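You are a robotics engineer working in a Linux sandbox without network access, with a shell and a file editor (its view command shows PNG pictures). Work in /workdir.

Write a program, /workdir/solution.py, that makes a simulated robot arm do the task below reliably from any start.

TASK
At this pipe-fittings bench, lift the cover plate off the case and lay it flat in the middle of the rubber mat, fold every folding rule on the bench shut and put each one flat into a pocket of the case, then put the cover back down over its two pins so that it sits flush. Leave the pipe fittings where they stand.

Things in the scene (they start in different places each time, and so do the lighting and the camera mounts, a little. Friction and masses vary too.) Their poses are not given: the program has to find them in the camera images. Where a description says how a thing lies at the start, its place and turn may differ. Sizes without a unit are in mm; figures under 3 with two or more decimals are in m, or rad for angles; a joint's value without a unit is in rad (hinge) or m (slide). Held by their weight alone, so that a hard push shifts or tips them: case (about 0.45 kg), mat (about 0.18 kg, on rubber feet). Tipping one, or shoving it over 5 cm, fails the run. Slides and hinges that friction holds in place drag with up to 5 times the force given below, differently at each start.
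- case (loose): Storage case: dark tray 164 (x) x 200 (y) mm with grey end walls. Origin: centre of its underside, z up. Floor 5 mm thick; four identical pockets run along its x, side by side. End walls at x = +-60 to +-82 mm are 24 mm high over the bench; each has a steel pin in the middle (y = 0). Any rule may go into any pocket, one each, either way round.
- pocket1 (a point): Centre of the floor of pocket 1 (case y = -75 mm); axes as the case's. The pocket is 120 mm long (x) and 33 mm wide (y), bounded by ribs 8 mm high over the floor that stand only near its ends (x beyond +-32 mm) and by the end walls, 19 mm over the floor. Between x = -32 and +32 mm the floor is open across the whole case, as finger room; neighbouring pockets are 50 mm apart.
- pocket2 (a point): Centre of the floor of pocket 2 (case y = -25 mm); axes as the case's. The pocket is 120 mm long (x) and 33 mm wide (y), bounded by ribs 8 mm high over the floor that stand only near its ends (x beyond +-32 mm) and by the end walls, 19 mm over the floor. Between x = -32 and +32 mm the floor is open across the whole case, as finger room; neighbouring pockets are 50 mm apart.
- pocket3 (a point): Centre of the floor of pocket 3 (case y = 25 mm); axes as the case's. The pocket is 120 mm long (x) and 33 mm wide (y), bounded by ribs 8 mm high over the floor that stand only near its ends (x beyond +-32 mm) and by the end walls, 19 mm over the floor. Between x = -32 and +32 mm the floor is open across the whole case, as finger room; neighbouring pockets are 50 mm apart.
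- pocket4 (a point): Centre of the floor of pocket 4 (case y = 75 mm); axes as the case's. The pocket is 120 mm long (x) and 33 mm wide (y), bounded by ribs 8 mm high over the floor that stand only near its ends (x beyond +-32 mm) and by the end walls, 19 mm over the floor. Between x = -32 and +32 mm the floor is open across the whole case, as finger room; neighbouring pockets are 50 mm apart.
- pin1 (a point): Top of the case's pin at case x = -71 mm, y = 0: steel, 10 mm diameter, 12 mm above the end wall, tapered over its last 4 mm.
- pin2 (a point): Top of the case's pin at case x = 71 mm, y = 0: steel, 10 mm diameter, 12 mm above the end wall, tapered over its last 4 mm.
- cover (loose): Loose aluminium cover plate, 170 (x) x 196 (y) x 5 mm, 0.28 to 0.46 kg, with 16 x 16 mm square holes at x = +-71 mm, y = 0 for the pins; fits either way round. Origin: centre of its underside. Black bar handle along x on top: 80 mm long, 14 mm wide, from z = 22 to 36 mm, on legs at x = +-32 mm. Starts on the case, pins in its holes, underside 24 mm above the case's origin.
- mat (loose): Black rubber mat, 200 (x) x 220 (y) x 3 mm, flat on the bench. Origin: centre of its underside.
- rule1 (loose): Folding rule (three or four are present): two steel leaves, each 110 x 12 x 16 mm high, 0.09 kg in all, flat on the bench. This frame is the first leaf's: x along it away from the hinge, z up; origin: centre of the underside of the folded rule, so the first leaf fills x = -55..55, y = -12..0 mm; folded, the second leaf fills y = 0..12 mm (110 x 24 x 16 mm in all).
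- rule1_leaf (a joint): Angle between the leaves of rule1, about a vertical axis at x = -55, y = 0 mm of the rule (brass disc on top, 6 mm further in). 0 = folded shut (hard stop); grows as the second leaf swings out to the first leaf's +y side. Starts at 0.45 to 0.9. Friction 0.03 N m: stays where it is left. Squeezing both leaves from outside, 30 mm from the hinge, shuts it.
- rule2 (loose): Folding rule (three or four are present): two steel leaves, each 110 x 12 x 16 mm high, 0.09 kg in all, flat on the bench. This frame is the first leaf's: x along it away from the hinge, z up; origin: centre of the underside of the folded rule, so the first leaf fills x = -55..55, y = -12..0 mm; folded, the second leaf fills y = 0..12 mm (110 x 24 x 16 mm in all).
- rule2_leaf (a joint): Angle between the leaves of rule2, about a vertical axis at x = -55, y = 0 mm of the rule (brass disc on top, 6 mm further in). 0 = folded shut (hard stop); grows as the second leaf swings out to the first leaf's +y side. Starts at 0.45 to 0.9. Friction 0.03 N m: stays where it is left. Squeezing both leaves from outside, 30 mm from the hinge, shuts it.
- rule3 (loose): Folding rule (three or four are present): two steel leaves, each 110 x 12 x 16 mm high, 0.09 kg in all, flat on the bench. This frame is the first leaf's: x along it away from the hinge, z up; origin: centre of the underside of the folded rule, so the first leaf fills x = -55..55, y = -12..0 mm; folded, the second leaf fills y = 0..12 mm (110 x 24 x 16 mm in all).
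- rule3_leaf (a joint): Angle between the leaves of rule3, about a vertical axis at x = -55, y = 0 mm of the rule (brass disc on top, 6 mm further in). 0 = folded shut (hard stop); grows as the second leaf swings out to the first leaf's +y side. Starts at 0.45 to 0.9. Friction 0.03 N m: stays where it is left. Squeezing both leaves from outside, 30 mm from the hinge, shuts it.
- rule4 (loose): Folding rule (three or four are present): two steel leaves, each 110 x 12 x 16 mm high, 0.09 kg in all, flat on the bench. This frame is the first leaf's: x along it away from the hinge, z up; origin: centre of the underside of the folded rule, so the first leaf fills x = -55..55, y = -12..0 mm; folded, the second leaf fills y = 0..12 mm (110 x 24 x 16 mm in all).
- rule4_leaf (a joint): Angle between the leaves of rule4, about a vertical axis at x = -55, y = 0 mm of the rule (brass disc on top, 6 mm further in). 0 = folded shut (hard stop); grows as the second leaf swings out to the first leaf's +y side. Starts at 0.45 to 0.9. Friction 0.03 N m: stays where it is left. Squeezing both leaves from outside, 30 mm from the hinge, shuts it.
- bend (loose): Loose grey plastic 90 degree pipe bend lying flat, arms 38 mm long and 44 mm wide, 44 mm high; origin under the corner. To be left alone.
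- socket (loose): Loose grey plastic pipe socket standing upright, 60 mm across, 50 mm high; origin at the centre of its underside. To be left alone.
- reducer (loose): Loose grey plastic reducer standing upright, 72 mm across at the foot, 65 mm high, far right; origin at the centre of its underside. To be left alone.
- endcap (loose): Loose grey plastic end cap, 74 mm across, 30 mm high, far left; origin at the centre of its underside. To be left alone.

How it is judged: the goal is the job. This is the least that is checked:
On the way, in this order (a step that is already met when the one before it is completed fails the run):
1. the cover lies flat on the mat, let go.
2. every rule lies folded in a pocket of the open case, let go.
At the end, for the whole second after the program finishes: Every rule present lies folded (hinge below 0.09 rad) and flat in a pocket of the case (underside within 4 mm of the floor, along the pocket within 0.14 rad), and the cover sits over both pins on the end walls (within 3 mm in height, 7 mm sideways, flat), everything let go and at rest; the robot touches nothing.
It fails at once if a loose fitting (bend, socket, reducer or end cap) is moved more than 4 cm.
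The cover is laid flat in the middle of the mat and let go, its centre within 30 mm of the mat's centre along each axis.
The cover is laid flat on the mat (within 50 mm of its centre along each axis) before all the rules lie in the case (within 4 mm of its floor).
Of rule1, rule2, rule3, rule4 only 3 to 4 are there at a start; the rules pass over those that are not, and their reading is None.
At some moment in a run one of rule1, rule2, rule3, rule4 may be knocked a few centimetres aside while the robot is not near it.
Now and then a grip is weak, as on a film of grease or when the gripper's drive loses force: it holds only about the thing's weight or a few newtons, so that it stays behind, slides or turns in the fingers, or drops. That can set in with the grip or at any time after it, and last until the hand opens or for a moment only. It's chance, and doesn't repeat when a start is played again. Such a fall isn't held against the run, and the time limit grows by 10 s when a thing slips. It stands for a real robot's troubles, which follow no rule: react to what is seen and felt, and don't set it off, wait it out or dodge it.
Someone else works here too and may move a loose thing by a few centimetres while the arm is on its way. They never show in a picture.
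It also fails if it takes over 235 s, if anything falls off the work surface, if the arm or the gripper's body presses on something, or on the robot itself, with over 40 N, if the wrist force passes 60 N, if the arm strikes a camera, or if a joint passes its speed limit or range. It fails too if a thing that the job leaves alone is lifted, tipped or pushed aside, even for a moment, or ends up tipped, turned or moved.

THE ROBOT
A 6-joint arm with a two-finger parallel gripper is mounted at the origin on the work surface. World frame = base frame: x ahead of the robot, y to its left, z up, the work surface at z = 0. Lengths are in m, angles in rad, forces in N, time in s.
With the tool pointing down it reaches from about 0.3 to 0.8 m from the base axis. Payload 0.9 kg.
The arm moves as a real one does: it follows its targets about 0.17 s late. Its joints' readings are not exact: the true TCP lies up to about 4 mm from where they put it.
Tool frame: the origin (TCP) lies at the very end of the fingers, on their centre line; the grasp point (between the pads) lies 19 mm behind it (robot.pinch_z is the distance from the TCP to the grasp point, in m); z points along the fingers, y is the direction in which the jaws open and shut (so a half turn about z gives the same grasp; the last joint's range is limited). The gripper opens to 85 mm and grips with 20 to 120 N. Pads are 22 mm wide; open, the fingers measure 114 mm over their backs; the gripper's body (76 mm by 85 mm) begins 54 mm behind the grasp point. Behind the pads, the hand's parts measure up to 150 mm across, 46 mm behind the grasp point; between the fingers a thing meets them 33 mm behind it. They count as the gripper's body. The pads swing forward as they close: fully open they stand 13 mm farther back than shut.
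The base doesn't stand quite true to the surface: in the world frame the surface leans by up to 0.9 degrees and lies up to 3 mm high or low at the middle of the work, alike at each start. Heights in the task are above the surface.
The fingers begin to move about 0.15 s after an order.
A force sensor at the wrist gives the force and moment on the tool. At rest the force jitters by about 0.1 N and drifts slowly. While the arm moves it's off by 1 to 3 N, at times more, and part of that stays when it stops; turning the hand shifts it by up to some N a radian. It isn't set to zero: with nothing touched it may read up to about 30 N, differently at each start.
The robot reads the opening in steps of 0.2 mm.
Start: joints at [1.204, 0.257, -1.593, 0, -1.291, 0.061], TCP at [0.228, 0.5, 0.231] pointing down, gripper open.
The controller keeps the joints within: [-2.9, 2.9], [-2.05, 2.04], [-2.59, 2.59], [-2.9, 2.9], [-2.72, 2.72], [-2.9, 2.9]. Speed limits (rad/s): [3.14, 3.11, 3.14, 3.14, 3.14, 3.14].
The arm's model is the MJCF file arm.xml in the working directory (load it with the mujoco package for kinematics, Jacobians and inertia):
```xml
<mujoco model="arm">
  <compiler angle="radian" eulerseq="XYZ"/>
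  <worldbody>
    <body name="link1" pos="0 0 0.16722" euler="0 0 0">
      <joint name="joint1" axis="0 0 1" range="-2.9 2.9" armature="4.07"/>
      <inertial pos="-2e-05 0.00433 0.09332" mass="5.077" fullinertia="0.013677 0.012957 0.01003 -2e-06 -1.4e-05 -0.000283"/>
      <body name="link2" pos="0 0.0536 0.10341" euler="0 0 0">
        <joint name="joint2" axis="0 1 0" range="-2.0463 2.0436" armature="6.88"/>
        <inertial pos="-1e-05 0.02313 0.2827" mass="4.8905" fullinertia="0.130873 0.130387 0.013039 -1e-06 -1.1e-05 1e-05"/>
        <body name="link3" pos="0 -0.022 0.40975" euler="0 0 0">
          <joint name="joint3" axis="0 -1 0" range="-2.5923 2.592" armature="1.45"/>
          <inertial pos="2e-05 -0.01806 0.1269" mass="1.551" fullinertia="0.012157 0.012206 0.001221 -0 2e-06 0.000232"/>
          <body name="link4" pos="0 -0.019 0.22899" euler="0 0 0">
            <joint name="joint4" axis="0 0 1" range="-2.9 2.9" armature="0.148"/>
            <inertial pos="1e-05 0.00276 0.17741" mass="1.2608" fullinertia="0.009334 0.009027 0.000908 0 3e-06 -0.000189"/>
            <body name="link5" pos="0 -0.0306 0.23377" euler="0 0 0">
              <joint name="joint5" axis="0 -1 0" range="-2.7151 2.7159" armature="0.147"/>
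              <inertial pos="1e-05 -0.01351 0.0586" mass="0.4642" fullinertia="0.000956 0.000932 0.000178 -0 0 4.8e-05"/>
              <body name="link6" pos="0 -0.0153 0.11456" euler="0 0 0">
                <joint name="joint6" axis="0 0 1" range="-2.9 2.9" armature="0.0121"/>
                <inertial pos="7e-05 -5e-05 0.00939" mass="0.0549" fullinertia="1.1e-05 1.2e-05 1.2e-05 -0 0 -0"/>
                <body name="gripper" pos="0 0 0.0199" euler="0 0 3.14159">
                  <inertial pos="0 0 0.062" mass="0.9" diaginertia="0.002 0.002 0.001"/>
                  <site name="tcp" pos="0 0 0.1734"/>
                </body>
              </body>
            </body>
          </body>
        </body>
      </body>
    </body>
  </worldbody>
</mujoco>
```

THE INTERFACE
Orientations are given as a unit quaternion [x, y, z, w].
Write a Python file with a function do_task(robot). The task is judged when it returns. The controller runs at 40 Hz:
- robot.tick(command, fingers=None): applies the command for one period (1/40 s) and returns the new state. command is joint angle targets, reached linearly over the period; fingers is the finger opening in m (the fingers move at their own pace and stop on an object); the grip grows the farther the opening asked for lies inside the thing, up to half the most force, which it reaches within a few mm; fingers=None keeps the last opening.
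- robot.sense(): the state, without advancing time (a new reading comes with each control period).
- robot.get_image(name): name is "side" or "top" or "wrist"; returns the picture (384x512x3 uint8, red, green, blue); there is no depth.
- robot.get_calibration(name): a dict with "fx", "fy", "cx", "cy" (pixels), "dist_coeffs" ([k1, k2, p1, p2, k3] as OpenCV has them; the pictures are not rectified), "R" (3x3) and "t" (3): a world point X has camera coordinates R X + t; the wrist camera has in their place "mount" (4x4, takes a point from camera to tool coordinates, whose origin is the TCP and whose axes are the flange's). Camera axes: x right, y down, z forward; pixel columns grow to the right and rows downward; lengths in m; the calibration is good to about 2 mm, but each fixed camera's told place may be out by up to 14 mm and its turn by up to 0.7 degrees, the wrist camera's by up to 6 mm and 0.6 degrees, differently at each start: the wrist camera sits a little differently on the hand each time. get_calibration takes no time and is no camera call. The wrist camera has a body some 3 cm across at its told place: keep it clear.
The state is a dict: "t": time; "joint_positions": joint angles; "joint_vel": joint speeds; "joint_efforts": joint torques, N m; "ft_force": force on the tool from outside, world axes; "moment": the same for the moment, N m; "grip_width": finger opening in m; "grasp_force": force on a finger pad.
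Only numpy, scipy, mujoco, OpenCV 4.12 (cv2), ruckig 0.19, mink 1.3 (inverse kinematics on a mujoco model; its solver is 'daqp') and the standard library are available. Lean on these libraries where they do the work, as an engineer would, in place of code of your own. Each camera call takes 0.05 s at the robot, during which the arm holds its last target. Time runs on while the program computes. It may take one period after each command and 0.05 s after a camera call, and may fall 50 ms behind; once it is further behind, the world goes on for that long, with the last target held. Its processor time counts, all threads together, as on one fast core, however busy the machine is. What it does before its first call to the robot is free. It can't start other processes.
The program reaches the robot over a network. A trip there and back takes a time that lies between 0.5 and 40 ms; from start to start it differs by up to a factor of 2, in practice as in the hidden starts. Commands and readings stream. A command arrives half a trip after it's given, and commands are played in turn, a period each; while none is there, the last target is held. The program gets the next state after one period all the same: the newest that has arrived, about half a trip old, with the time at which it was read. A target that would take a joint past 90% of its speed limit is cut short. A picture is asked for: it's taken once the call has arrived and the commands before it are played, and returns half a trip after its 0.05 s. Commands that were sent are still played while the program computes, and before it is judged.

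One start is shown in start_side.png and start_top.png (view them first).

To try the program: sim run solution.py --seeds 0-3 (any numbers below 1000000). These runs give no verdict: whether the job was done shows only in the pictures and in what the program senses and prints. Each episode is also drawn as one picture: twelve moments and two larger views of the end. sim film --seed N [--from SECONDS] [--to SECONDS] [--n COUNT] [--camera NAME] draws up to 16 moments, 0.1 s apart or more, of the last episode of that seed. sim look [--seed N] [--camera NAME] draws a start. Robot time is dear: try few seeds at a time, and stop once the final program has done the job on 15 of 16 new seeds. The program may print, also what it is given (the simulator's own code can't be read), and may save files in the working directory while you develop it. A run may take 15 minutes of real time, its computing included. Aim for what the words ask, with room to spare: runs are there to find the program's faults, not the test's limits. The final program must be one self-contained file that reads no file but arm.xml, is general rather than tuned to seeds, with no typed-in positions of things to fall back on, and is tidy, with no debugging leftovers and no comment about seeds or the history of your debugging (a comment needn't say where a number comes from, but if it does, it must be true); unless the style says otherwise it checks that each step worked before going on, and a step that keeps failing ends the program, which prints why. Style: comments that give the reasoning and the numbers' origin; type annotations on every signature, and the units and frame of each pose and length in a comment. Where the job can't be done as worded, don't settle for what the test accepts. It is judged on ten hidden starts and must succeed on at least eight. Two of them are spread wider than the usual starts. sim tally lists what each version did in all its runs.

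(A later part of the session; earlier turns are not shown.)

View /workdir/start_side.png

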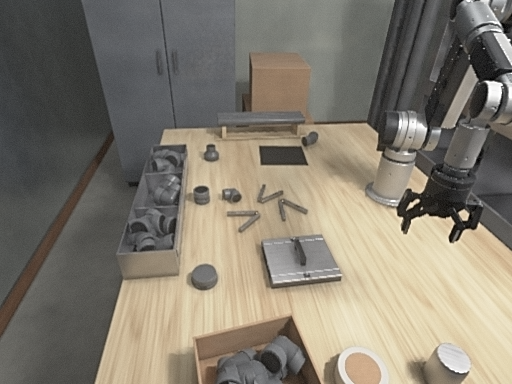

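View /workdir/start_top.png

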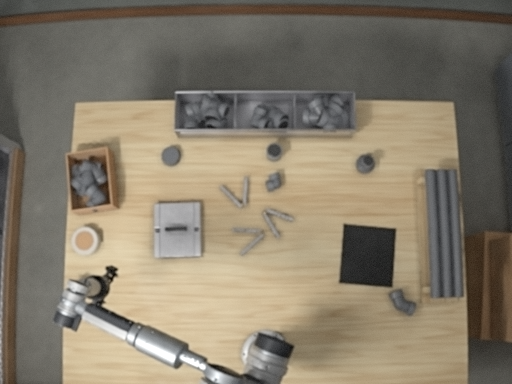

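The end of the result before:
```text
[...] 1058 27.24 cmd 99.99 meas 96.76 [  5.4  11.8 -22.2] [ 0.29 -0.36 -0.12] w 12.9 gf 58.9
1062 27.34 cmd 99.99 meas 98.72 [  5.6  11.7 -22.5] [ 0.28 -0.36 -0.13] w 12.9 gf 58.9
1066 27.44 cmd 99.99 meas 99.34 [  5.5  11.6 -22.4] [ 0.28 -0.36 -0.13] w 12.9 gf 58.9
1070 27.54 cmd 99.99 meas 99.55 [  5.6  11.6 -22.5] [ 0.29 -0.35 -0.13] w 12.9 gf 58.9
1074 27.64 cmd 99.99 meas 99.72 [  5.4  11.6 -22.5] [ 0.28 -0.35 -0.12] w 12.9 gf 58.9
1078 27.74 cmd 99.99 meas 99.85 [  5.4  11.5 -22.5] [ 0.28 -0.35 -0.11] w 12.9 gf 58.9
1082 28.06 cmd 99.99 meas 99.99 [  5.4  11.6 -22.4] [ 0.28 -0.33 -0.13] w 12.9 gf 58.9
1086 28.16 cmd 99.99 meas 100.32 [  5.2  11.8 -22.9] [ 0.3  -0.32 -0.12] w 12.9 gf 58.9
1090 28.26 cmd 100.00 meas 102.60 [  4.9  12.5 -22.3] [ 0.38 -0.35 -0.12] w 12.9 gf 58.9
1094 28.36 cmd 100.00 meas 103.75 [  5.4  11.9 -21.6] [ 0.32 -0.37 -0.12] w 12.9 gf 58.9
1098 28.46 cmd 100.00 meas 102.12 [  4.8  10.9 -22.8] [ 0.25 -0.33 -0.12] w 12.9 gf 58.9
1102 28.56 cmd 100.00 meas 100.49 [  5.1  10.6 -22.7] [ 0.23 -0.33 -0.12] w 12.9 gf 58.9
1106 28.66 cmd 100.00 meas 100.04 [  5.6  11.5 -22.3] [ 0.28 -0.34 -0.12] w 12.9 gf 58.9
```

```bash
cd /workdir; cat > v3.py <<'EOF'
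exec(open('base.py').read())
o=pickle.load(open('d/p2.pkl','rb')); S=o['shots']
z=lambda x,k=5:cv2.resize(x[...,::-1],None,fx=k,fy=k,interpolation=cv2.INTER_CUBIC)
g=lambda x:(255*(x/255.)**0.6).astype(np.uint8)
a=np.hstack([z(g(S[3][2][250:350,180:290])),z(g(S[27][2][150:250,180:290])),z(g(S[27][2][250:350,180:290]))])
b=np.hstack([z(S[20][2][50:150,50:160]),z(S[20][2][50:150,185:295]),z(S[20][2][220:320,160:270])])
c=np.hstack([z(S[7][2][45:145,60:170]),z(S[7][2][45:145,190:300]),z(S[13][2][0:100,180:290])])
cv2.imwrite('m.png',np.vstack([a,b,c]))
def ch(i):
    f=cv2.GaussianBlur(S[i][2].astype(np.float32),(0,0),0.8); return np.clip((f[...,0]-f[...,2])/(f[...,0]+f[...,2]+10)*600+60,0,255).astype(np.uint8)
cv2.imwrite('m1.png',np.vstack([np.hstack([ch(i) for i in r]) for r in [(1,4,17),(21,22,29)]]))
EOF
python v3.py
```

View /workdir/m.png

View /workdir/m1.png

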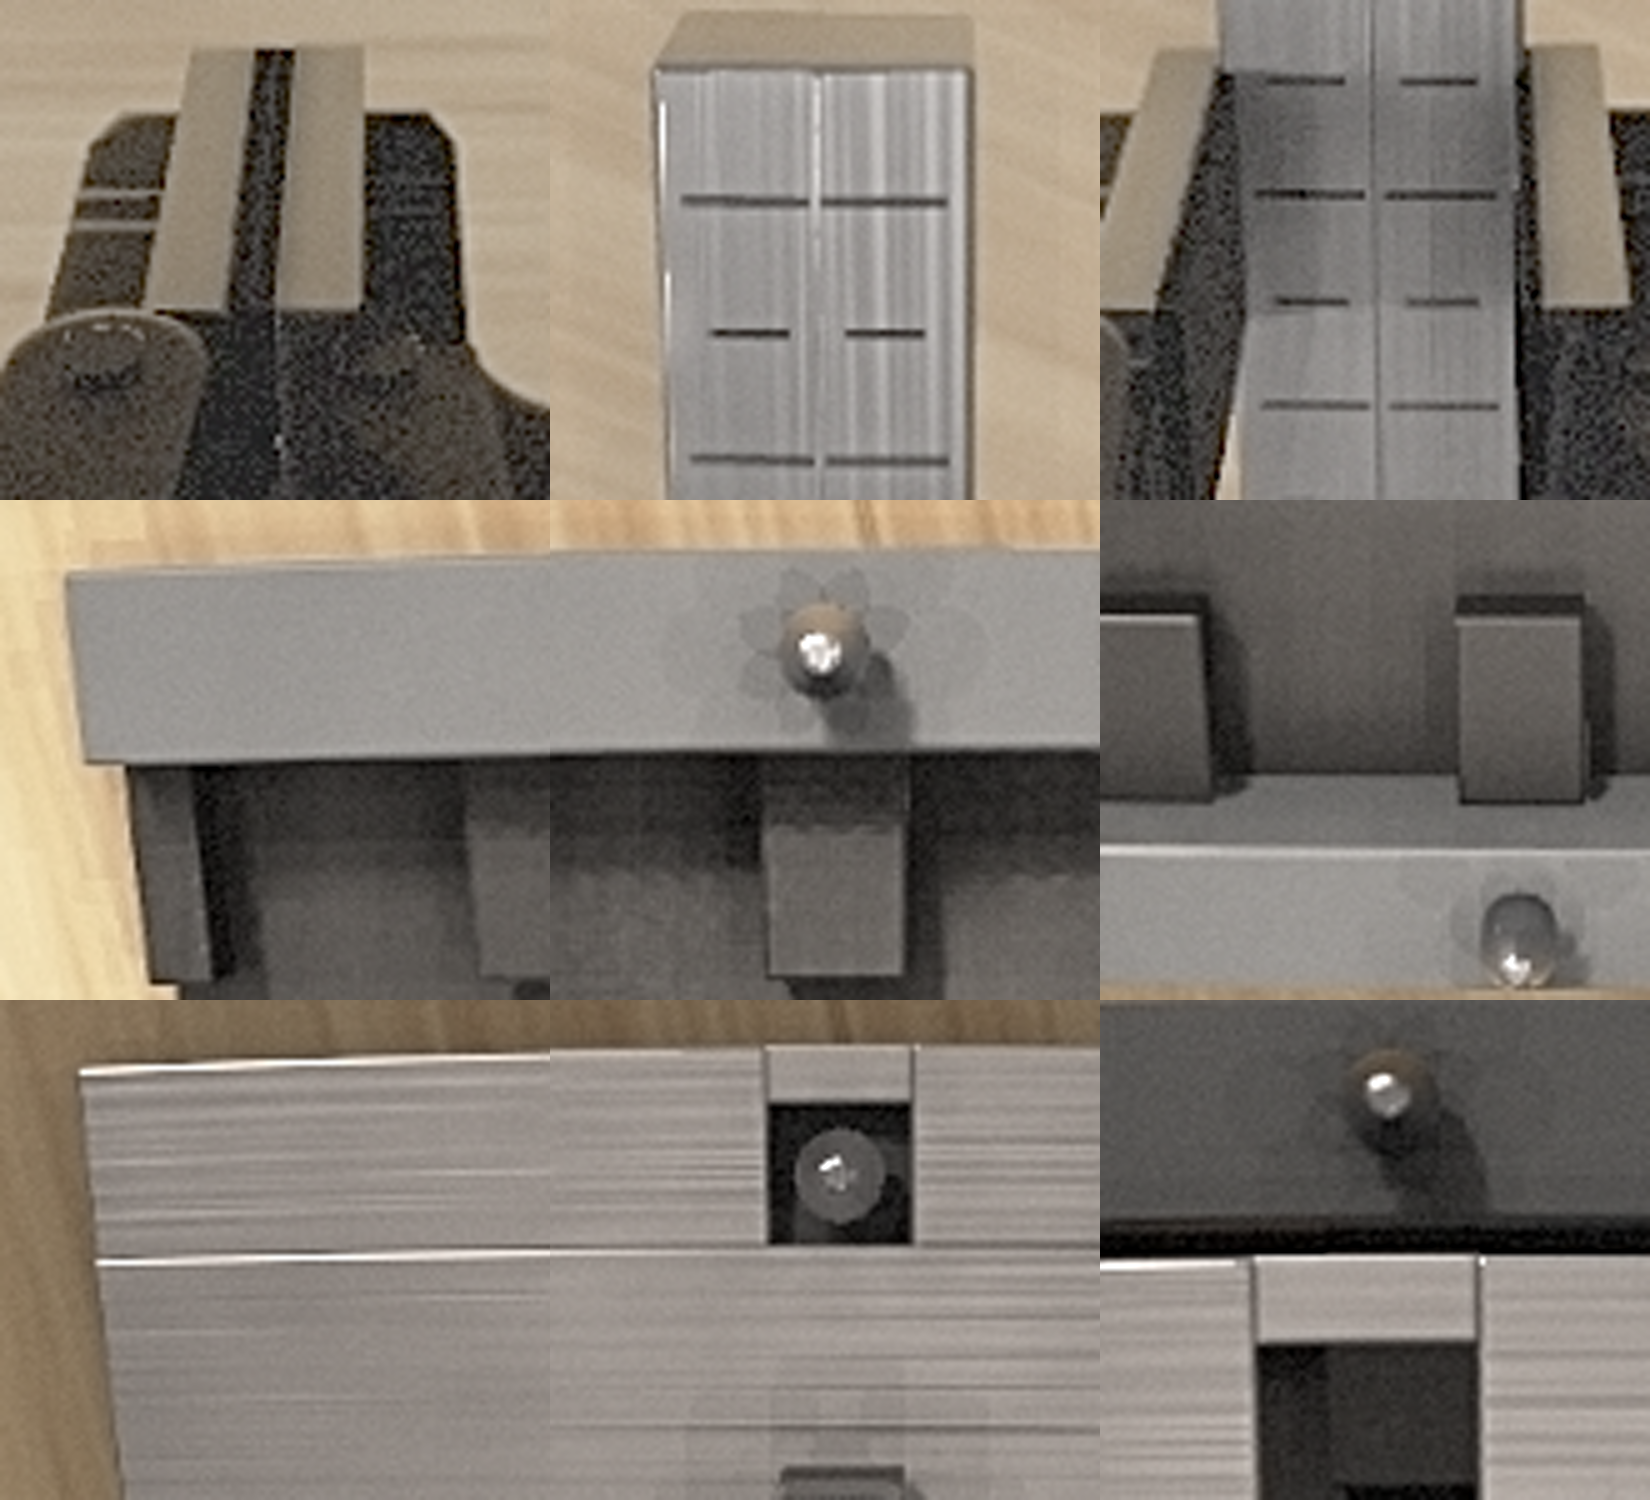

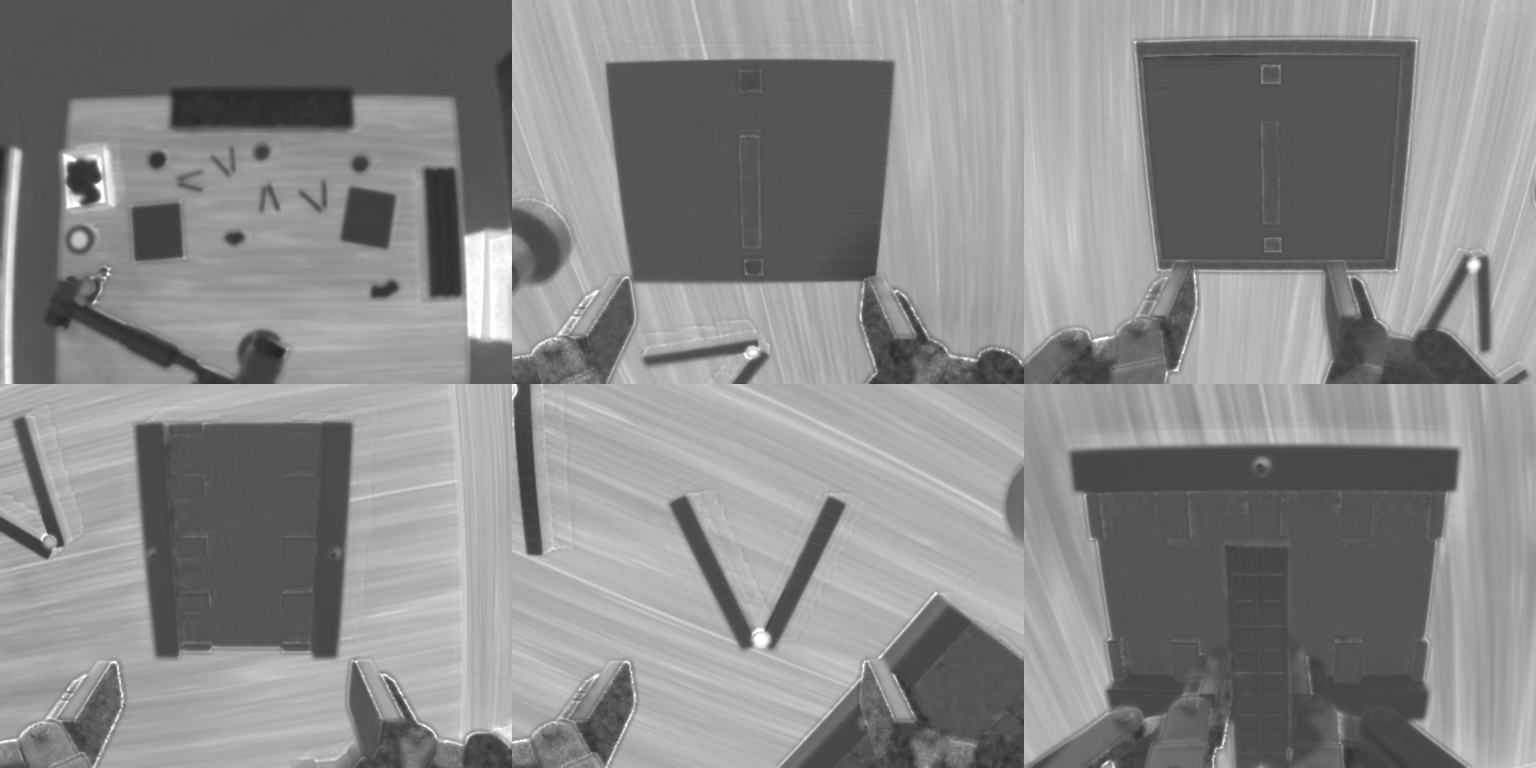

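```bash
cd /workdir; cat > fitx.py <<'EOF'
exec(open('base.py').read())
from scipy.optimize import least_squares
def se3(x):
    T=np.eye(4); T[:3,:3]=cv2.Rodrigues(np.array(x[3:6],float))[0]; T[:3,3]=x[:3]; return T
def planar(x,y,z,yaw): return se3([x,y,z,0,0,yaw])
def app(T,p): return p@T[:3,:3].T+T[:3,3]
def seg(a,b,step=.004):
    a,b=np.array(a,float),np.array(b,float); L=np.linalg.norm(b-a); n=max(2,int(L/step)); u=np.linspace(.002/L,1-.002/L,n)[:,None]
    return np.hstack([a+u*(b-a),np.tile((b-a)/L,(n,1))])
def rect(x0,x1,y0,y1,z,step=.004):
    c=[(x0,y0,z),(x1,y0,z),(x1,y1,z),(x0,y1,z)]; return np.vstack([seg(c[i],c[(i+1)%4],step) for i in range(4)])
COVER=np.vstack([rect(-.085,.085,-.098,.098,.005),rect(.063,.079,-.008,.008,.005,.002),rect(-.079,-.063,-.008,.008,.005,.002)])
CASE=np.vstack([rect(.06,.082,-.1,.1,.024),rect(-.082,-.06,-.1,.1,.024)])
MAT=rect(-.1,.1,-.11,.11,.003)
def proj(c,P,f=1,k=0):
    n=P[:,:2]/P[:,2:]; r2=(n*n).sum(1,keepdims=True); return n*(1+(c['dist_coeffs'][0]+k)*r2)*c['fx']*f+[c['cx'],c['cy']]
def feat(im):
    f=im.astype(np.float32); return cv2.GaussianBlur(np.dstack([f@np.float32([.299,.587,.114]),1.5*(f[...,0]-f[...,2])]),(0,0),0.6)
def edges(F,c,Tco,E,reach,mask=None):
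    p=proj(c,app(Tco,E[:,:3])); t=proj(c,app(Tco,E[:,:3]+1e-3*E[:,3:]))-p; t/=np.linalg.norm(t,axis=1,keepdims=True); n=np.c_[t[:,1],-t[:,0]]
    s=np.arange(-reach-1,reach+1.01,.5); prof=0
    for k in (-1.5,0,1.5):
        g=((p+k*t)[:,None]+s[None,:,None]*n[:,None]).astype(np.float32); prof=prof+cv2.remap(F,g,None,cv2.INTER_LINEAR,borderMode=cv2.BORDER_REPLICATE)/3
    g=np.linalg.norm(prof[:,2:]-prof[:,:-2],axis=2); s=s[1:-1]
    i=1+np.argmax((g*np.exp(-.5*(s/reach)**2))[:,1:-1],1); r=np.arange(len(p)); a,b,d=g[r,i-1],g[r,i],g[r,i+1]
    off=s[i]+.5*np.clip(.5*(a-d)/np.minimum(a-2*b+d,-1e-6),-1,1)
    ok=(b>6)&(p[:,0]>3)&(p[:,0]<508)&(p[:,1]>3)&(p[:,1]<380)
    if mask is not None: ok&=mask(p)
    return E[ok,:3],(p+off[:,None]*n)[ok],n[ok]
EOF
cat > v4.py <<'EOF'
exec(open('fitx.py').read())
o=pickle.load(open('d/p2.pkl','rb')); S=o['shots']; c=o['cal']['wrist']; M=c['mount']
mask=lambda p:(p[:,1]<272)|((p[:,0]>130)&(p[:,0]<340))
obj={'cover':(COVER,planar(.478,-.385,.028,np.radians(79.3))),'case':(CASE,planar(.478,-.385,.004,np.radians(79.3)))}
def run(ids,sm,sf=1e-6):
    names=sorted({S[i][0] for i in ids}); x=np.zeros(8+6*len(names)); sig=np.r_[sm,sf,sf,[.02,.02,.02,.03,.03,.1]*len(names)]
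    Fs={i:feat(S[i][2]) for i in ids}; Ts={i:fk(S[i][3]['joint_positions']) for i in ids}
    def T(x,i):
        k=names.index(S[i][0]); return np.linalg.inv(Ts[i]@se3(np.r_[x[:3],0,0,0])@M@se3(np.r_[0,0,0,x[3:6]]))@obj[S[i][0]][1]@se3(x[8+6*k:14+6*k])
    for reach in (12,8,4,2,2):
        cc=dict(c); cc['fx']=c['fx']*(1+x[6]); cc['dist_coeffs']=c['dist_coeffs']+x[7]
        m={i:edges(Fs[i],cc,T(x,i),obj[S[i][0]][0],reach,mask) for i in ids}
        rs=lambda x:[((proj(c,app(T(x,i),m[i][0]),1+x[6],x[7])-m[i][1])*m[i][2]).sum(1) for i in ids]
        x=least_squares(lambda x:np.r_[np.concatenate(rs(x)),x/sig*.5],x,loss='soft_l1',f_scale=reach/4,x_scale=sig).x
    print(ids,'mount',(x[:3]*1e3).round(2),np.degrees(x[3:6]).round(2),'f,k',x[6:8].round(4),'obj',(x[8:]*1e3).round(1),'res',[round(float(np.median(abs(r))),2) for r in rs(x)])
    Mx=se3(np.r_[x[:3],0,0,0])@M@se3(np.r_[0,0,0,x[3:6]])
    if sm[0]>1e-5: print('    tip px',proj(c,app(np.linalg.inv(Mx),np.array([[.011,0,0],[.011,.0425,-.013],[.011,-.0425,-.013]])),1+x[6],x[7]).round(1).ravel())
for i in (4,5,6,7,19,20,21): run([i],[1e-7]*6)
sm=[.006,.006,1e-7,.01,.01,.01]
run([4,5,6,7],sm); run([4,6],sm); run([4,7],sm);run([5,7],sm); run([19,20,21],sm); run([4,5,6,7,19,20,21],sm); run([4,5,6,7,19,20,21],sm,.02)
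EOF
python v4.py
```

```text
[4] mount [0. 0. 0.] [-0.  0.  0.] f,k [ 0. -0.] obj [  4.2  -3.4   1.4 -18.    9.3   1.9] res [0.17]
[5] mount [-0.  0.  0.] [-0.  0.  0.] f,k [ 0. -0.] obj [  0.9  -0.9   1.  -10.9  -4.3  -0.5] res [0.18]
[6] mount [ 0. -0.  0.] [ 0. -0. -0.] f,k [-0. -0.] obj [-1.7 -4.3  1.1 -1.4 12.2  0.4] res [0.19]
[7] mount [ 0. -0.  0.] [ 0. -0. -0.] f,k [-0. -0.] obj [-1.2 -5.3  1.3 -0.7 13.4  1.1] res [0.22]
[19] mount [ 0. -0.  0.] [0. 0. 0.] f,k [ 0. -0.] obj [-1.8 -0.3  0.3  0.9 17.9  0.3] res [0.31]
[20] mount [ 0. -0.  0.] [ 0. -0. -0.] f,k [ 0. -0.] obj [-1.1 -1.1  1.1 -1.6 17.6  1. ] res [0.22]
[21] mount [ 0.  0. -0.] [-0. -0. -0.] f,k [-0. -0.] obj [ 1.5  3.4 -0.1 -7.  11.7 -0.5] res [0.33]
[4, 5, 6, 7] mount [ 1.55 -3.6   0.  ] [0.26 0.56 0.07] f,k [-0. -0.] obj [  1.4  -4.    0.7 -11.8  10.7   2.8] res [0.18, 0.2, 0.2, 0.27]
    tip px [236.2 251.9 350.  267.3 120.2 267.5]
[4, 6] mount [ 2.68 -2.74  0.  ] [0.06 0.41 0.16] f,k [-0. -0.] obj [  1.3  -4.    1.1 -10.9   9.6   1. ] res [0.18, 0.19]
    tip px [235.2 253.  348.5 268.4 119.6 268.8]
[4, 7] mount [ 2.16 -3.18  0.  ] [0.12 0.47 0.17] f,k [ 0. -0.] obj [ 1.5 -4.1  1.1 -9.5 11.3  1.2] res [0.17, 0.22]
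    tip px [235.9 252.3 349.4 267.6 120.2 268.1]
[5, 7] mount [ 2.17 -5.1   0.  ] [0.08 0.78 0.23] f,k [-0. -0.] obj [  1.3  -3.5   1.  -14.5  12.8   1.1] res [0.16, 0.23]
    tip px [238.6 252.  352.4 267.  123.  268.1]
[19, 20, 21] mount [ 1.45 -3.46  0.  ] [0.34 0.53 0.18] f,k [-0. -0.] obj [  1.6   0.   -0.1 -10.9  16.2   0.7] res [0.32, 0.23, 0.39]
    tip px [236.1 252.3 350.  267.4 120.1 268. ]
[4, 5, 6, 7, 19, 20, 21] mount [ 1.48 -3.66  0.  ] [0.28 0.57 0.09] f,k [-0. -0.] obj [  1.5   0.1   0.3 -11.   14.    2.5   1.4  -4.    0.6 -12.   10.6   2.5] res [0.17, 0.21, 0.19, 0.29, 0.31, 0.2, 0.42]
    tip px [236.2 251.9 350.1 267.2 120.3 267.5]
[4, 5, 6, 7, 19, 20, 21] mount [ 0.98 -3.73  0.  ] [0.22 0.59 0.08] f,k [-0.0081 -0.0096] obj [  1.5   0.1   2.9  -9.6  12.6   2.3   1.4  -4.1   3.4 -11.    9.9   2.8] res [0.18, 0.25, 0.16, 0.21, 0.28, 0.17, 0.39]
    tip px [236.4 249.8 349.3 264.9 121.5 265.1]
```

```bash
cd /workdir; cat > solution.py <<'EOF'
"""Take the cover off the case, fold and pack the rules, and put the cover back.

The top camera only says roughly where the case and the mat are. Everything that is
gripped or filled is measured with the wrist camera just before the hand gets there, so
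that the arm's own position error cancels and a thing that was moved is found again.
Every action is followed by a look, and is repeated if it did not work.

Units: m, rad, s and N; px for pictures. "World" is the robot's base frame as the joint
readings give it. A pose is a 4x4 matrix from a thing's frame to the world, unless its
comment names another frame. A goal is (x, y, z, yaw): the TCP in the world, with the tool
pointing down and its x axis (the camera's side) at yaw about the world's z.
"""

from dataclasses import dataclass
from typing import Any, Callable, Iterable, Sequence

import cv2
import mink
import mujoco
import numpy as np
from ruckig import InputParameter, Ruckig, Trajectory
from scipy.optimize import least_squares

Array = np.ndarray

# Sizes from the task description: m, in each thing's own frame.
COVER_HALF = (0.085, 0.098)
COVER_TOP = 0.005
HANDLE_TOP = 0.036
PIN_X, PIN_TOP, HOLE_HALF = 0.071, 0.036, 0.008
CASE_HALF = (0.082, 0.100)
FLOOR_TOP, WALL_TOP = 0.005, 0.024
POCKET_HALF = (0.060, 0.0165)
POCKET_YS = (-0.075, -0.025, 0.025, 0.075)
MAT_HALF = (0.100, 0.110)
MAT_TOP = 0.003
LEAF_LENGTH, LEAF_WIDTH, RULE_TOP = 0.110, 0.012, 0.016
FEWEST_RULES = 3

# The gripper, from the task description: m, tool frame.
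FULL_OPENING = 0.085
PAD_HALF = 0.011
FINGER_THICKNESS = 0.0145  # (114 mm over the backs - 85 mm) / 2
PAD_RETREAT = 0.013  # how far the open pads stand behind the shut ones

PERIOD = 1 / 40  # s
TIME_LIMIT = 235.0  # s
SLIP_ALLOWANCE = 10.0  # s that the limit grows by when a thing slips
CARRY_HEIGHT = 0.075  # m, underside over the bench: 10 mm above the tallest fitting
# The arm's momentum gave up to 3 N per mm/s in trial touches on the bench, so wherever a
# contact is possible the hand creeps, to stay well below the 60 N limit.
CREEP = 0.012  # m/s
CONTACT_FORCE = 6.0  # N: twice the force sensor's usual error in motion


class TaskFailed(Exception):
    """A step keeps failing; the message says which."""


class Dropped(Exception):
    """The held thing has left the fingers."""


# ------------------------------------------------------------------------------ geometry


def transform(step: Sequence[float]) -> Array:
    """4x4 matrix from a translation (m) followed by a rotation vector (rad)."""
    matrix = np.eye(4)
    matrix[:3, :3] = cv2.Rodrigues(np.array(step[3:6], float))[0]
    matrix[:3, 3] = step[:3]
    return matrix


def flat_pose(x: float, y: float, z: float, yaw: float = 0.0) -> Array:
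    """Level pose at (x, y, z) m, turned by yaw rad, in the frame the numbers are given in."""
    return transform((x, y, z, 0.0, 0.0, yaw))


def tool_pose(goal: Array) -> Array:
    """Pose of the tool in the world at a goal."""
    return flat_pose(*goal) @ np.diag([1.0, -1.0, -1.0, 1.0])


def apply(pose: Array, points: Any) -> Array:
    """Points (..., 3; m) taken from a pose's own frame to its parent frame."""
    return np.asarray(points, float) @ pose[:3, :3].T + pose[:3, 3]


def yaw_of(pose: Array) -> float:
    """Heading (rad) of a pose's x axis in its parent frame."""
    return float(np.arctan2(pose[1, 0], pose[0, 0]))


def tilt_of(pose: Array) -> float:
    """Angle (rad) between a pose's z axis and its parent's."""
    return float(np.arccos(np.clip(pose[2, 2], -1.0, 1.0)))


def levelled(pose: Array) -> Array:
    """The same place and heading without the tilt."""
    return flat_pose(*pose[:3, 3], yaw_of(pose))


def gap(first: Array, second: Array) -> float:
    """Horizontal distance (m) between the origins of two poses in the same frame."""
    return float(np.linalg.norm(first[:2, 3] - second[:2, 3]))


def half_turn_wrap(angle: float) -> float:
    """An angle (rad) reduced to +-pi/2: all things here fit either way round."""
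    return (angle + np.pi / 2) % np.pi - np.pi / 2


def corners(half: Sequence[float], z: float, x: float = 0.0, y: float = 0.0) -> Array:
    """Corners (4, 3; m) of a level rectangle of given half sizes centred on (x, y, z)."""
    signs = np.array([(-1, -1), (1, -1), (1, 1), (-1, 1)])
    return np.c_[signs * np.asarray(half) + (x, y), np.full(4, z)]


def box(half: Sequence[float], height: float) -> Array:
    """Corners (8, 3; m) of a box that stands on the origin of its frame."""
    return np.vstack([corners(half, 0.0), corners(half, height)])


def edge(start: Array, end: Array, spacing: float = 0.004) -> Array:
    """Samples (n, 2, 3; m) of a straight edge: each a point and one 1 mm further along it."""
    length = np.linalg.norm(end - start)
    along = np.linspace(0.002, length - 0.002, max(2, round(length / spacing)))
    return start + (along[:, None] + (0.0, 0.001))[..., None] * (end - start) / length


def outline(polygon: Array, spacing: float = 0.004) -> Array:
    """Edge samples all round a polygon (n, 3; m)."""
    return np.vstack([edge(a, b, spacing) for a, b in zip(polygon, np.roll(polygon, -1, 0))])


# A rule's frame here: origin at the centre of the underside of the folded rule, x along the
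# line that halves the angle between the leaves, away from the hinge.
def leaf_pose(side: int, angle: float) -> Array:
    """Pose in the rule's frame of the leaf on the +y (1) or -y (-1) side; origin at the hinge."""
    return flat_pose(-LEAF_LENGTH / 2, 0.0, 0.0, side * angle / 2)


def leaf_top(side: int) -> Array:
    """Top face (4, 3; m) of a leaf in its own frame: hinge, inner tip, outer tip, outer heel."""
    wide = side * LEAF_WIDTH
    plan = [(0.0, 0.0), (LEAF_LENGTH, 0.0), (LEAF_LENGTH, wide), (0.0, wide)]
    return np.c_[plan, np.full(4, RULE_TOP)]


def leaf_edges(side: int, is_open: bool) -> Array:
    """Top edges of a leaf in its own frame (m); the short ones fix its length, so get more."""
    hinge, inner_tip, outer_tip, heel = leaf_top(side)
    edges = [edge(heel, outer_tip), edge(inner_tip, outer_tip, 0.0015),
             edge(hinge + 0.2 * (heel - hinge), heel, 0.0015)]
    if is_open:  # the inner edge shows from the end of the brass disc on
        edges.append(edge(hinge + 0.2 * (inner_tip - hinge), inner_tip))
    return np.vstack(edges)


@dataclass
class Rule:
    pose: Array  # rule's frame to world, m
    angle: float  # rad between the leaves

    def leaves(self) -> list[Array]:
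        """The two top faces (4, 3; m, world)."""
        return [apply(self.pose @ leaf_pose(side, self.angle), leaf_top(side)) for side in (1, -1)]

    def width_at(self, distance: float) -> float:
        """Width (m) over both leaves at a distance (m) from the hinge."""
        half = max(self.angle, 0.0) / 2
        return 2 * (distance * np.tan(half) + LEAF_WIDTH / np.cos(half))


@dataclass(frozen=True)
class Slab:
    """How a rectangular thing looks from above; lengths in m, in its own frame."""

    name: str
    half: tuple[float, float]
    top: float
    edges: Array
    shiny: bool  # bright as well as grey, which tells the cover from what it lies on


COVER = Slab("cover", COVER_HALF, COVER_TOP, np.vstack(
    [outline(corners(COVER_HALF, COVER_TOP))]
    + [outline(corners((HOLE_HALF, HOLE_HALF), COVER_TOP, x), 0.002) for x in (-PIN_X, PIN_X)]
), True)
CASE = Slab("case", CASE_HALF, WALL_TOP, np.vstack(
    [outline(corners((CASE_HALF[0] - PIN_X, CASE_HALF[1]), WALL_TOP, x)) for x in (-PIN_X, PIN_X)]
), False)
MAT = Slab("mat", MAT_HALF, MAT_TOP, outline(corners(MAT_HALF, MAT_TOP)), False)


# ------------------------------------------------------------------------------ pictures


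class View:
    """One picture, with the pose of the camera that took it and the pixels that can be used."""

    def __init__(self, image: Array, lens: dict[str, Any], camera: Array) -> None:
        self.lens = lens
        self.camera = camera  # camera frame to world, m
        rgb = image.astype(np.float32)
        red, blue = rgb[..., 0], rgb[..., 2]
        luma = cv2.cvtColor(rgb, cv2.COLOR_RGB2GRAY)
        # The wood is orange and all the things are neutral. As a ratio, this holds in shadow.
        warmth = cv2.blur(red - blue, (3, 3)) / cv2.blur(red + blue + 10, (3, 3))
        self.tones = np.dstack([luma, warmth])
        self.contrast = cv2.GaussianBlur(np.dstack([luma, 1.5 * (red - blue)]), (0, 0), 0.6)
        self.usable = np.zeros(luma.shape, np.uint8)
        self.usable[3:-3, 3:-3] = 1

    def project(self, points: Array) -> Array:
        """Pixels (..., 2) of points (..., 3; m, world)."""
        local = (points - self.camera[:3, 3]) @ self.camera[:3, :3]
        x, y = local[..., 0] / local[..., 2], local[..., 1] / local[..., 2]
        k1, k2, p1, p2, k3 = self.lens["dist_coeffs"]
        r2 = np.minimum(x * x + y * y, 1.2)  # far outside the picture the model folds back
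        radial = 1 + r2 * (k1 + r2 * (k2 + r2 * k3))
        u = x * radial + 2 * p1 * x * y + p2 * (r2 + 2 * x * x)
        v = y * radial + 2 * p2 * x * y + p1 * (r2 + 2 * y * y)
        return np.stack([self.lens["fx"] * u + self.lens["cx"],
                         self.lens["fy"] * v + self.lens["cy"]], -1)

    def hide(self, solid: Array) -> None:
        """Leave out what lies behind the convex hull of some points (n, 3; m, world)."""
        # The lens bends straight edges, so points along them are projected too.
        shares = np.linspace(0, 1, 5)[:, None, None, None]
        dense = (shares * solid[:, None] + (1 - shares) * solid[None]).reshape(-1, 3)
        cv2.fillConvexPoly(self.usable, cv2.convexHull(self.project(dense).astype(np.int32)), 0)

    def shows(self, pixels: Array) -> Array:
        """Whether each pixel (n, m, 2) is in the picture and not hidden."""
        return cv2.remap(self.usable, pixels.astype(np.float32), None, cv2.INTER_NEAREST) > 0

    def find_edges(self, samples: Array, reach: float) -> tuple[Array, Array, Array, Array]:
        """Look within reach (px) across each edge sample (n, 2, 3; m, world) for a step.

        Returns the steps' pixels, the edges' normals, which samples show, and which have a step.
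        """
        ends = self.project(samples)
        at, along = ends[:, 0], ends[:, 1] - ends[:, 0]
        along /= np.linalg.norm(along, axis=1, keepdims=True)
        normal = along[:, ::-1] * (1, -1)
        offsets = np.arange(-reach - 1, reach + 1.01, 0.5)
        across = at[:, None] + offsets[:, None] * normal[:, None]
        profile = np.mean([  # three lines side by side, against noise and wood grain
            cv2.remap(self.contrast, (across + shift * along[:, None]).astype(np.float32), None,
                      cv2.INTER_LINEAR, borderMode=cv2.BORDER_REPLICATE)
            for shift in (-1.5, 0.0, 1.5)], axis=0)
        slope = np.linalg.norm(profile[:, 2:] - profile[:, :-2], axis=2)
        offsets = offsets[1:-1]
        nearness = np.exp(-0.5 * (offsets / reach) ** 2)
        best = 1 + np.argmax((slope * nearness)[:, 1:-1], axis=1)
        before, peak, after = (slope[np.arange(len(at)), best + k] for k in (-1, 0, 1))
        vertex = 0.5 * (before - after) / np.minimum(before - 2 * peak + after, -1e-6)
        found = at + (offsets[best] + 0.5 * np.clip(vertex, -1, 1))[:, None] * normal
        shown = self.shows(np.stack([at, found], 1)).all(axis=1)
        return found, normal, shown, shown & (peak > 6)  # grey levels per px: above the noise


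class Plan:
    """Pictures merged into a map of a level plane; columns run along world x, rows along y."""

    def __init__(self, views: Iterable[View], centre: Sequence[float], half: Sequence[float],
                 z: float, cell: float) -> None:
        """centre, half, z and cell: m, world."""
        self.cell = cell
        xs, ys = (np.arange(c - h, c + h, cell) for c, h in zip(centre, half))
        self.points = np.stack([*np.meshgrid(xs, ys), np.full((len(ys), len(xs)), z)], -1)
        count, grey, light = np.zeros((3, len(ys), len(xs)), np.float32)
        for view in views:
            pixels = view.project(self.points).astype(np.float32)
            seen = view.shows(pixels)
            if not seen.any():
                continue
            luma, warmth = cv2.split(cv2.remap(view.tones, pixels, None, cv2.INTER_LINEAR))
            # Exposure and tint change from picture to picture, so the wood is the reference.
            # In sample pictures neutral things were about 0.15 less warm than the wood.
            wood = np.percentile(warmth[seen], 80)
            count += seen
            grey += seen * np.clip((wood - warmth - 0.05) / 0.06, 0, 1)
            light += seen * luma / np.median(luma[seen & (warmth > wood - 0.03)])
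        self.seen = count > 0
        self.grey = grey / np.maximum(count, 1)  # 0 wood ... 1 neutral
        self.light = light / np.maximum(count, 1)  # brightness as a share of the wood's

    def shiny(self) -> Array:
        """1 where it is neutral and about as bright as the wood, 0 where dark or wooden."""
        return self.grey * np.clip((self.light - 0.5) / 0.2, 0, 1)

    def inside(self, polygon: Array, margin: float = 0.0) -> Array:
        """Which cells lie in a convex polygon (n, 3; m, world) or within margin (m) of it."""
        outside = np.ones(self.seen.shape, np.uint8)
        cells = (polygon[:, :2] - self.points[0, 0, :2]) / self.cell
        cv2.fillConvexPoly(outside, np.round(cells * 16).astype(np.int32), 0, shift=4)
        return cv2.distanceTransform(outside, cv2.DIST_L2, 3) * self.cell <= margin

    def match_slab(self, slab: Slab, evidence: Array, yaws: Array) -> Array:
        """Level pose at which a slab's top best covers the evidence (0...1 per cell)."""
        votes = ((2 * evidence - 1) * self.seen).astype(np.float32)
        rim = 0.015  # m all round that should not look like the slab
        radius = int(np.hypot(slab.half[0] + rim, slab.half[1] + rim) / self.cell) + 1
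        y, x = np.mgrid[-radius:radius + 1, -radius:radius + 1] * self.cell
        best, pose = -np.inf, np.eye(4)
        for yaw in yaws:
            beyond = np.maximum(abs(x * np.cos(yaw) + y * np.sin(yaw)) - slab.half[0],
                                abs(y * np.cos(yaw) - x * np.sin(yaw)) - slab.half[1])
            kernel = 1.5 * np.clip(0.5 - beyond / self.cell, 0, 1) - 0.5 * (beyond < rim)
            scores = cv2.filter2D(votes, -1, kernel, borderType=cv2.BORDER_CONSTANT)
            _, score, _, (column, row) = cv2.minMaxLoc(scores)
            if score > best:
                best, pose = score, flat_pose(*(self.points[row, column] - (0, 0, slab.top)), yaw)
        return pose

    def match_rules(self, evidence: Array) -> list[Rule]:
        """Level rules that the evidence (0...1 per cell) shows, the clearest first.

        From every possible hinge each leaf is scored in every direction, as the evidence on
        it less that just outside it; a rule is the best pair up to 1.15 rad apart.
        """
        step = np.radians(3)
        headings, openings = np.arange(0, 2 * np.pi, step), 23
        pad = int(0.13 / self.cell)
        stride = evidence.shape[1] + 2 * pad
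        along = np.linspace(0.014, 0.104, 7)
        # Probes (m, frame of the +y leaf): along its middle, beside it, and past both ends.
        probes = np.array([(x, 0.006) for x in along] + [(x, 0.018) for x in along[::2]]
                          + [(-0.006, 0.006), (0.116, 0.006)])
        weights = np.float32([1 / 7] * 7 + [-0.15] * 4 + [-0.2] * 2)
        offsets = {}
        for side in (1, -1):
            turned = np.exp(1j * headings)[:, None] * (probes @ (1, side * 1j)) / self.cell
            offsets[side] = (np.round(turned.imag) * stride + np.round(turned.real)).astype(int)
        evidence = evidence.astype(np.float32)
        size = 2 * round(0.008 / self.cell) + 1  # the brass hinge is up to 8 mm from grey
        rows, columns = np.nonzero(cv2.dilate(evidence, np.ones((size, size))) > 0.6)
        rules: list[Rule] = []
        while len(rows) and len(rules) < len(POCKET_YS):
            flat = np.pad(cv2.GaussianBlur(evidence, (0, 0), 0.002 / self.cell), pad).ravel()
            hinges = (rows + pad) * stride + columns + pad
            left, right = (np.array([weights @ flat[row[:, None] + hinges] for row in offsets[s]])
                           for s in (1, -1))
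            alive = np.minimum(left.max(axis=0), right.max(axis=0)) > 0.3
            rows, columns, left, right = rows[alive], columns[alive], left[:, alive], right[:, alive]
            if not alive.any():
                break
            pairs = np.array([right + np.roll(left, -k, axis=0) for k in range(openings)]) / 2
            opening, heading, hinge = np.unravel_index(np.argmax(pairs), pairs.shape)
            if pairs.max() < 0.5:
                break
            angle = opening * step
            x, y, z = self.points[rows[hinge], columns[hinge]]
            pose = flat_pose(x, y, z - RULE_TOP, headings[heading] + angle / 2)
            rules.append(Rule(pose @ flat_pose(LEAF_LENGTH / 2, 0, 0), angle))
            for leaf in rules[-1].leaves():
                evidence[self.inside(leaf, 0.004)] = 0
        return rules


def fit_edges(views: Sequence[View], model: Callable[[Array, View], Array], spread: Array,
              reaches: Sequence[float], fewest: int) -> Array | None:
    """Parameters that lay a model's edges on those in the pictures; None if they do not fit.

    model gives the edge samples (m, world) for some parameters and a view; the parameters are
    expected to be 0 +- spread. The search narrows through reaches (px). Each view must show
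    at least the fewest samples.
    """
    def misses(params: Array, matches: list[tuple[Array, ...]]) -> list[Array]:
        return [((view.project(model(params, view)[good, 0]) - found[good]) * normal[good]).sum(1)
                for view, (found, normal, _, good) in zip(views, matches)]

    def residuals(scaled: Array, matches: list[tuple[Array, ...]], reach: float) -> Array:
        miss = np.concatenate(misses(scaled * spread, matches))
        soft = miss / (1 + (4 * miss / reach) ** 2) ** 0.3  # stray edges count for less
        # Neighbouring samples err alike: count a view as 25 readings good to 0.5 px.
        return np.r_[soft * np.sqrt(25 * len(views) / len(miss)) / 0.5, scaled]

    params = np.zeros(len(spread))
    for reach in reaches:
        matches = [view.find_edges(model(params, view), reach) for view in views]
        if min(good.sum() for *_, good in matches) < fewest / 2:
            return None
        params = spread * least_squares(residuals, params / spread, args=(matches, reach),
                                        ftol=1e-4, xtol=1e-4, max_nfev=12).x
    matches = [view.find_edges(model(params, view), 3.0) for view in views]
    for miss, (*_, shown, _) in zip(misses(params, matches), matches):
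        if shown.sum() < fewest or (abs(miss) < 1.2).sum() < 0.6 * shown.sum():
            return None
    return params


# How far a guess may be out: x, y, z (m) and turns about them (rad), in the thing's frame.
LYING_FLAT = np.array([0.01, 0.01, 0.005, 0.015, 0.015, 0.1])
LYING_ANYHOW = np.array([0.01, 0.01, 0.02, 0.15, 0.15, 0.1])
REACHES = (12.0, 8.0, 4.0, 2.0)  # px


def fit_slab(view: View, slab: Slab, guess: Array, spread: Array, fewest: int = 60) -> Array | None:
    """Pose of a slab that lies within about 12 px of a guessed pose, or None."""
    step = fit_edges([view], lambda p, _: apply(guess @ transform(p), slab.edges), spread,
                     REACHES, fewest)
    return None if step is None else guess @ transform(step)


def find_slab(view: View, slab: Slab, guess: Array, fewest: int = 60) -> Array | None:
    """Pose of a slab that lies within about 10 cm of a guessed pose, or None."""
    plan = Plan([view], guess[:2, 3], (0.22, 0.22), guess[2, 3] + slab.top, 0.003)
    # The cover may have fallen and turned; the case and the mat are only ever nudged.
    turns = np.radians(np.arange(-90, 90, 3) if slab.shiny else np.arange(-30, 31, 3))
    rough = plan.match_slab(slab, plan.shiny() if slab.shiny else plan.grey, yaw_of(guess) + turns)
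    return fit_slab(view, slab, rough, LYING_ANYHOW if slab.shiny else LYING_FLAT, fewest)


def fit_rule(view: View, guess: Rule, spread: Array) -> Rule | None:
    """A rule that lies within about 8 px of a guess, or None."""
    edges = {side: leaf_edges(side, guess.angle > 0.15) for side in (1, -1)}

    def model(params: Array, _: View) -> Array:
        pose, angle = guess.pose @ transform(params), guess.angle + params[6]
        return np.vstack([apply(pose @ leaf_pose(side, angle), edges[side]) for side in edges])

    opening_spread = 0.1 if guess.angle > 0.0 else 0.005  # rad
    step = fit_edges([view], model, np.r_[spread, opening_spread], (8.0, 6.0, 4.0, 2.0), 25)
    return None if step is None else Rule(guess.pose @ transform(step), guess.angle + step[6])


# ------------------------------------------------------------------------------- the arm


def pad_retreat(opening: float) -> float:
    """How far (m) the fingertips stand behind the TCP: they swing on an arc as they open."""
    return PAD_RETREAT * (opening / FULL_OPENING) ** 2


class Arm:
    """Straight-line moves with the tool pointing down, the fingers, and the wrist camera."""

    def __init__(self, robot: Any) -> None:
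        self.model = mujoco.MjModel.from_xml_path("arm.xml")
        self.kinematics = mink.Configuration(self.model)
        self.reach_task = mink.FrameTask("tcp", "site", position_cost=1.0, orientation_cost=0.3)
        self.robot = robot
        self.state = robot.sense()
        self.joints = np.array(self.state["joint_positions"])  # rad, as last commanded
        start = self.tool()
        self.goal = np.r_[start[:3, 3], yaw_of(start)]
        self.opening = FULL_OPENING  # m, as last commanded
        self.lens = robot.get_calibration("wrist")
        self.mount = np.array(self.lens["mount"])  # camera frame to tool frame, m
        self.held_width: float | None = None  # m, while something is gripped
        self.lost_at: Array | None = None  # tool pose at which the grip last ran empty
        self.deadline = TIME_LIMIT  # s

    def tool(self) -> Array:
        """Pose of the tool in the world by the newest joint readings."""
        self.kinematics.update(np.array(self.state["joint_positions"]))
        return self.kinematics.get_transform_frame_to_world("tcp", "site").as_matrix()

    def tick(self) -> None:
        """Send the present targets for one period, and watch the grip and the clock."""
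        self.state = self.robot.tick(self.joints, self.opening)
        if self.held_width is not None and self.state["grip_width"] < self.held_width - 0.005:
            self.held_width, self.lost_at = None, self.tool()
            self.deadline += SLIP_ALLOWANCE
        if self.state["t"] > self.deadline:
            raise TaskFailed("the time is up")

    def wait(self, duration: float) -> None:
        """Hold still for a duration (s)."""
        for _ in range(round(duration / PERIOD)):
            self.tick()

    def step(self, goal: Array) -> None:
        """Command a nearby goal, over several periods if a joint would run too fast."""
        self.kinematics.update(self.joints)
        self.reach_task.set_target(mink.SE3.from_matrix(tool_pose(goal)))
        for _ in range(8):
            velocity = mink.solve_ik(self.kinematics, [self.reach_task], 1.0, "daqp", 1e-6)
            self.kinematics.integrate_inplace(velocity, 1.0)
            if abs(self.reach_task.compute_error(self.kinematics)).max() < 5e-5:
                break
        else:
            raise TaskFailed(f"the arm cannot reach {np.round(goal, 3)}")
        start, end = self.joints, self.kinematics.q
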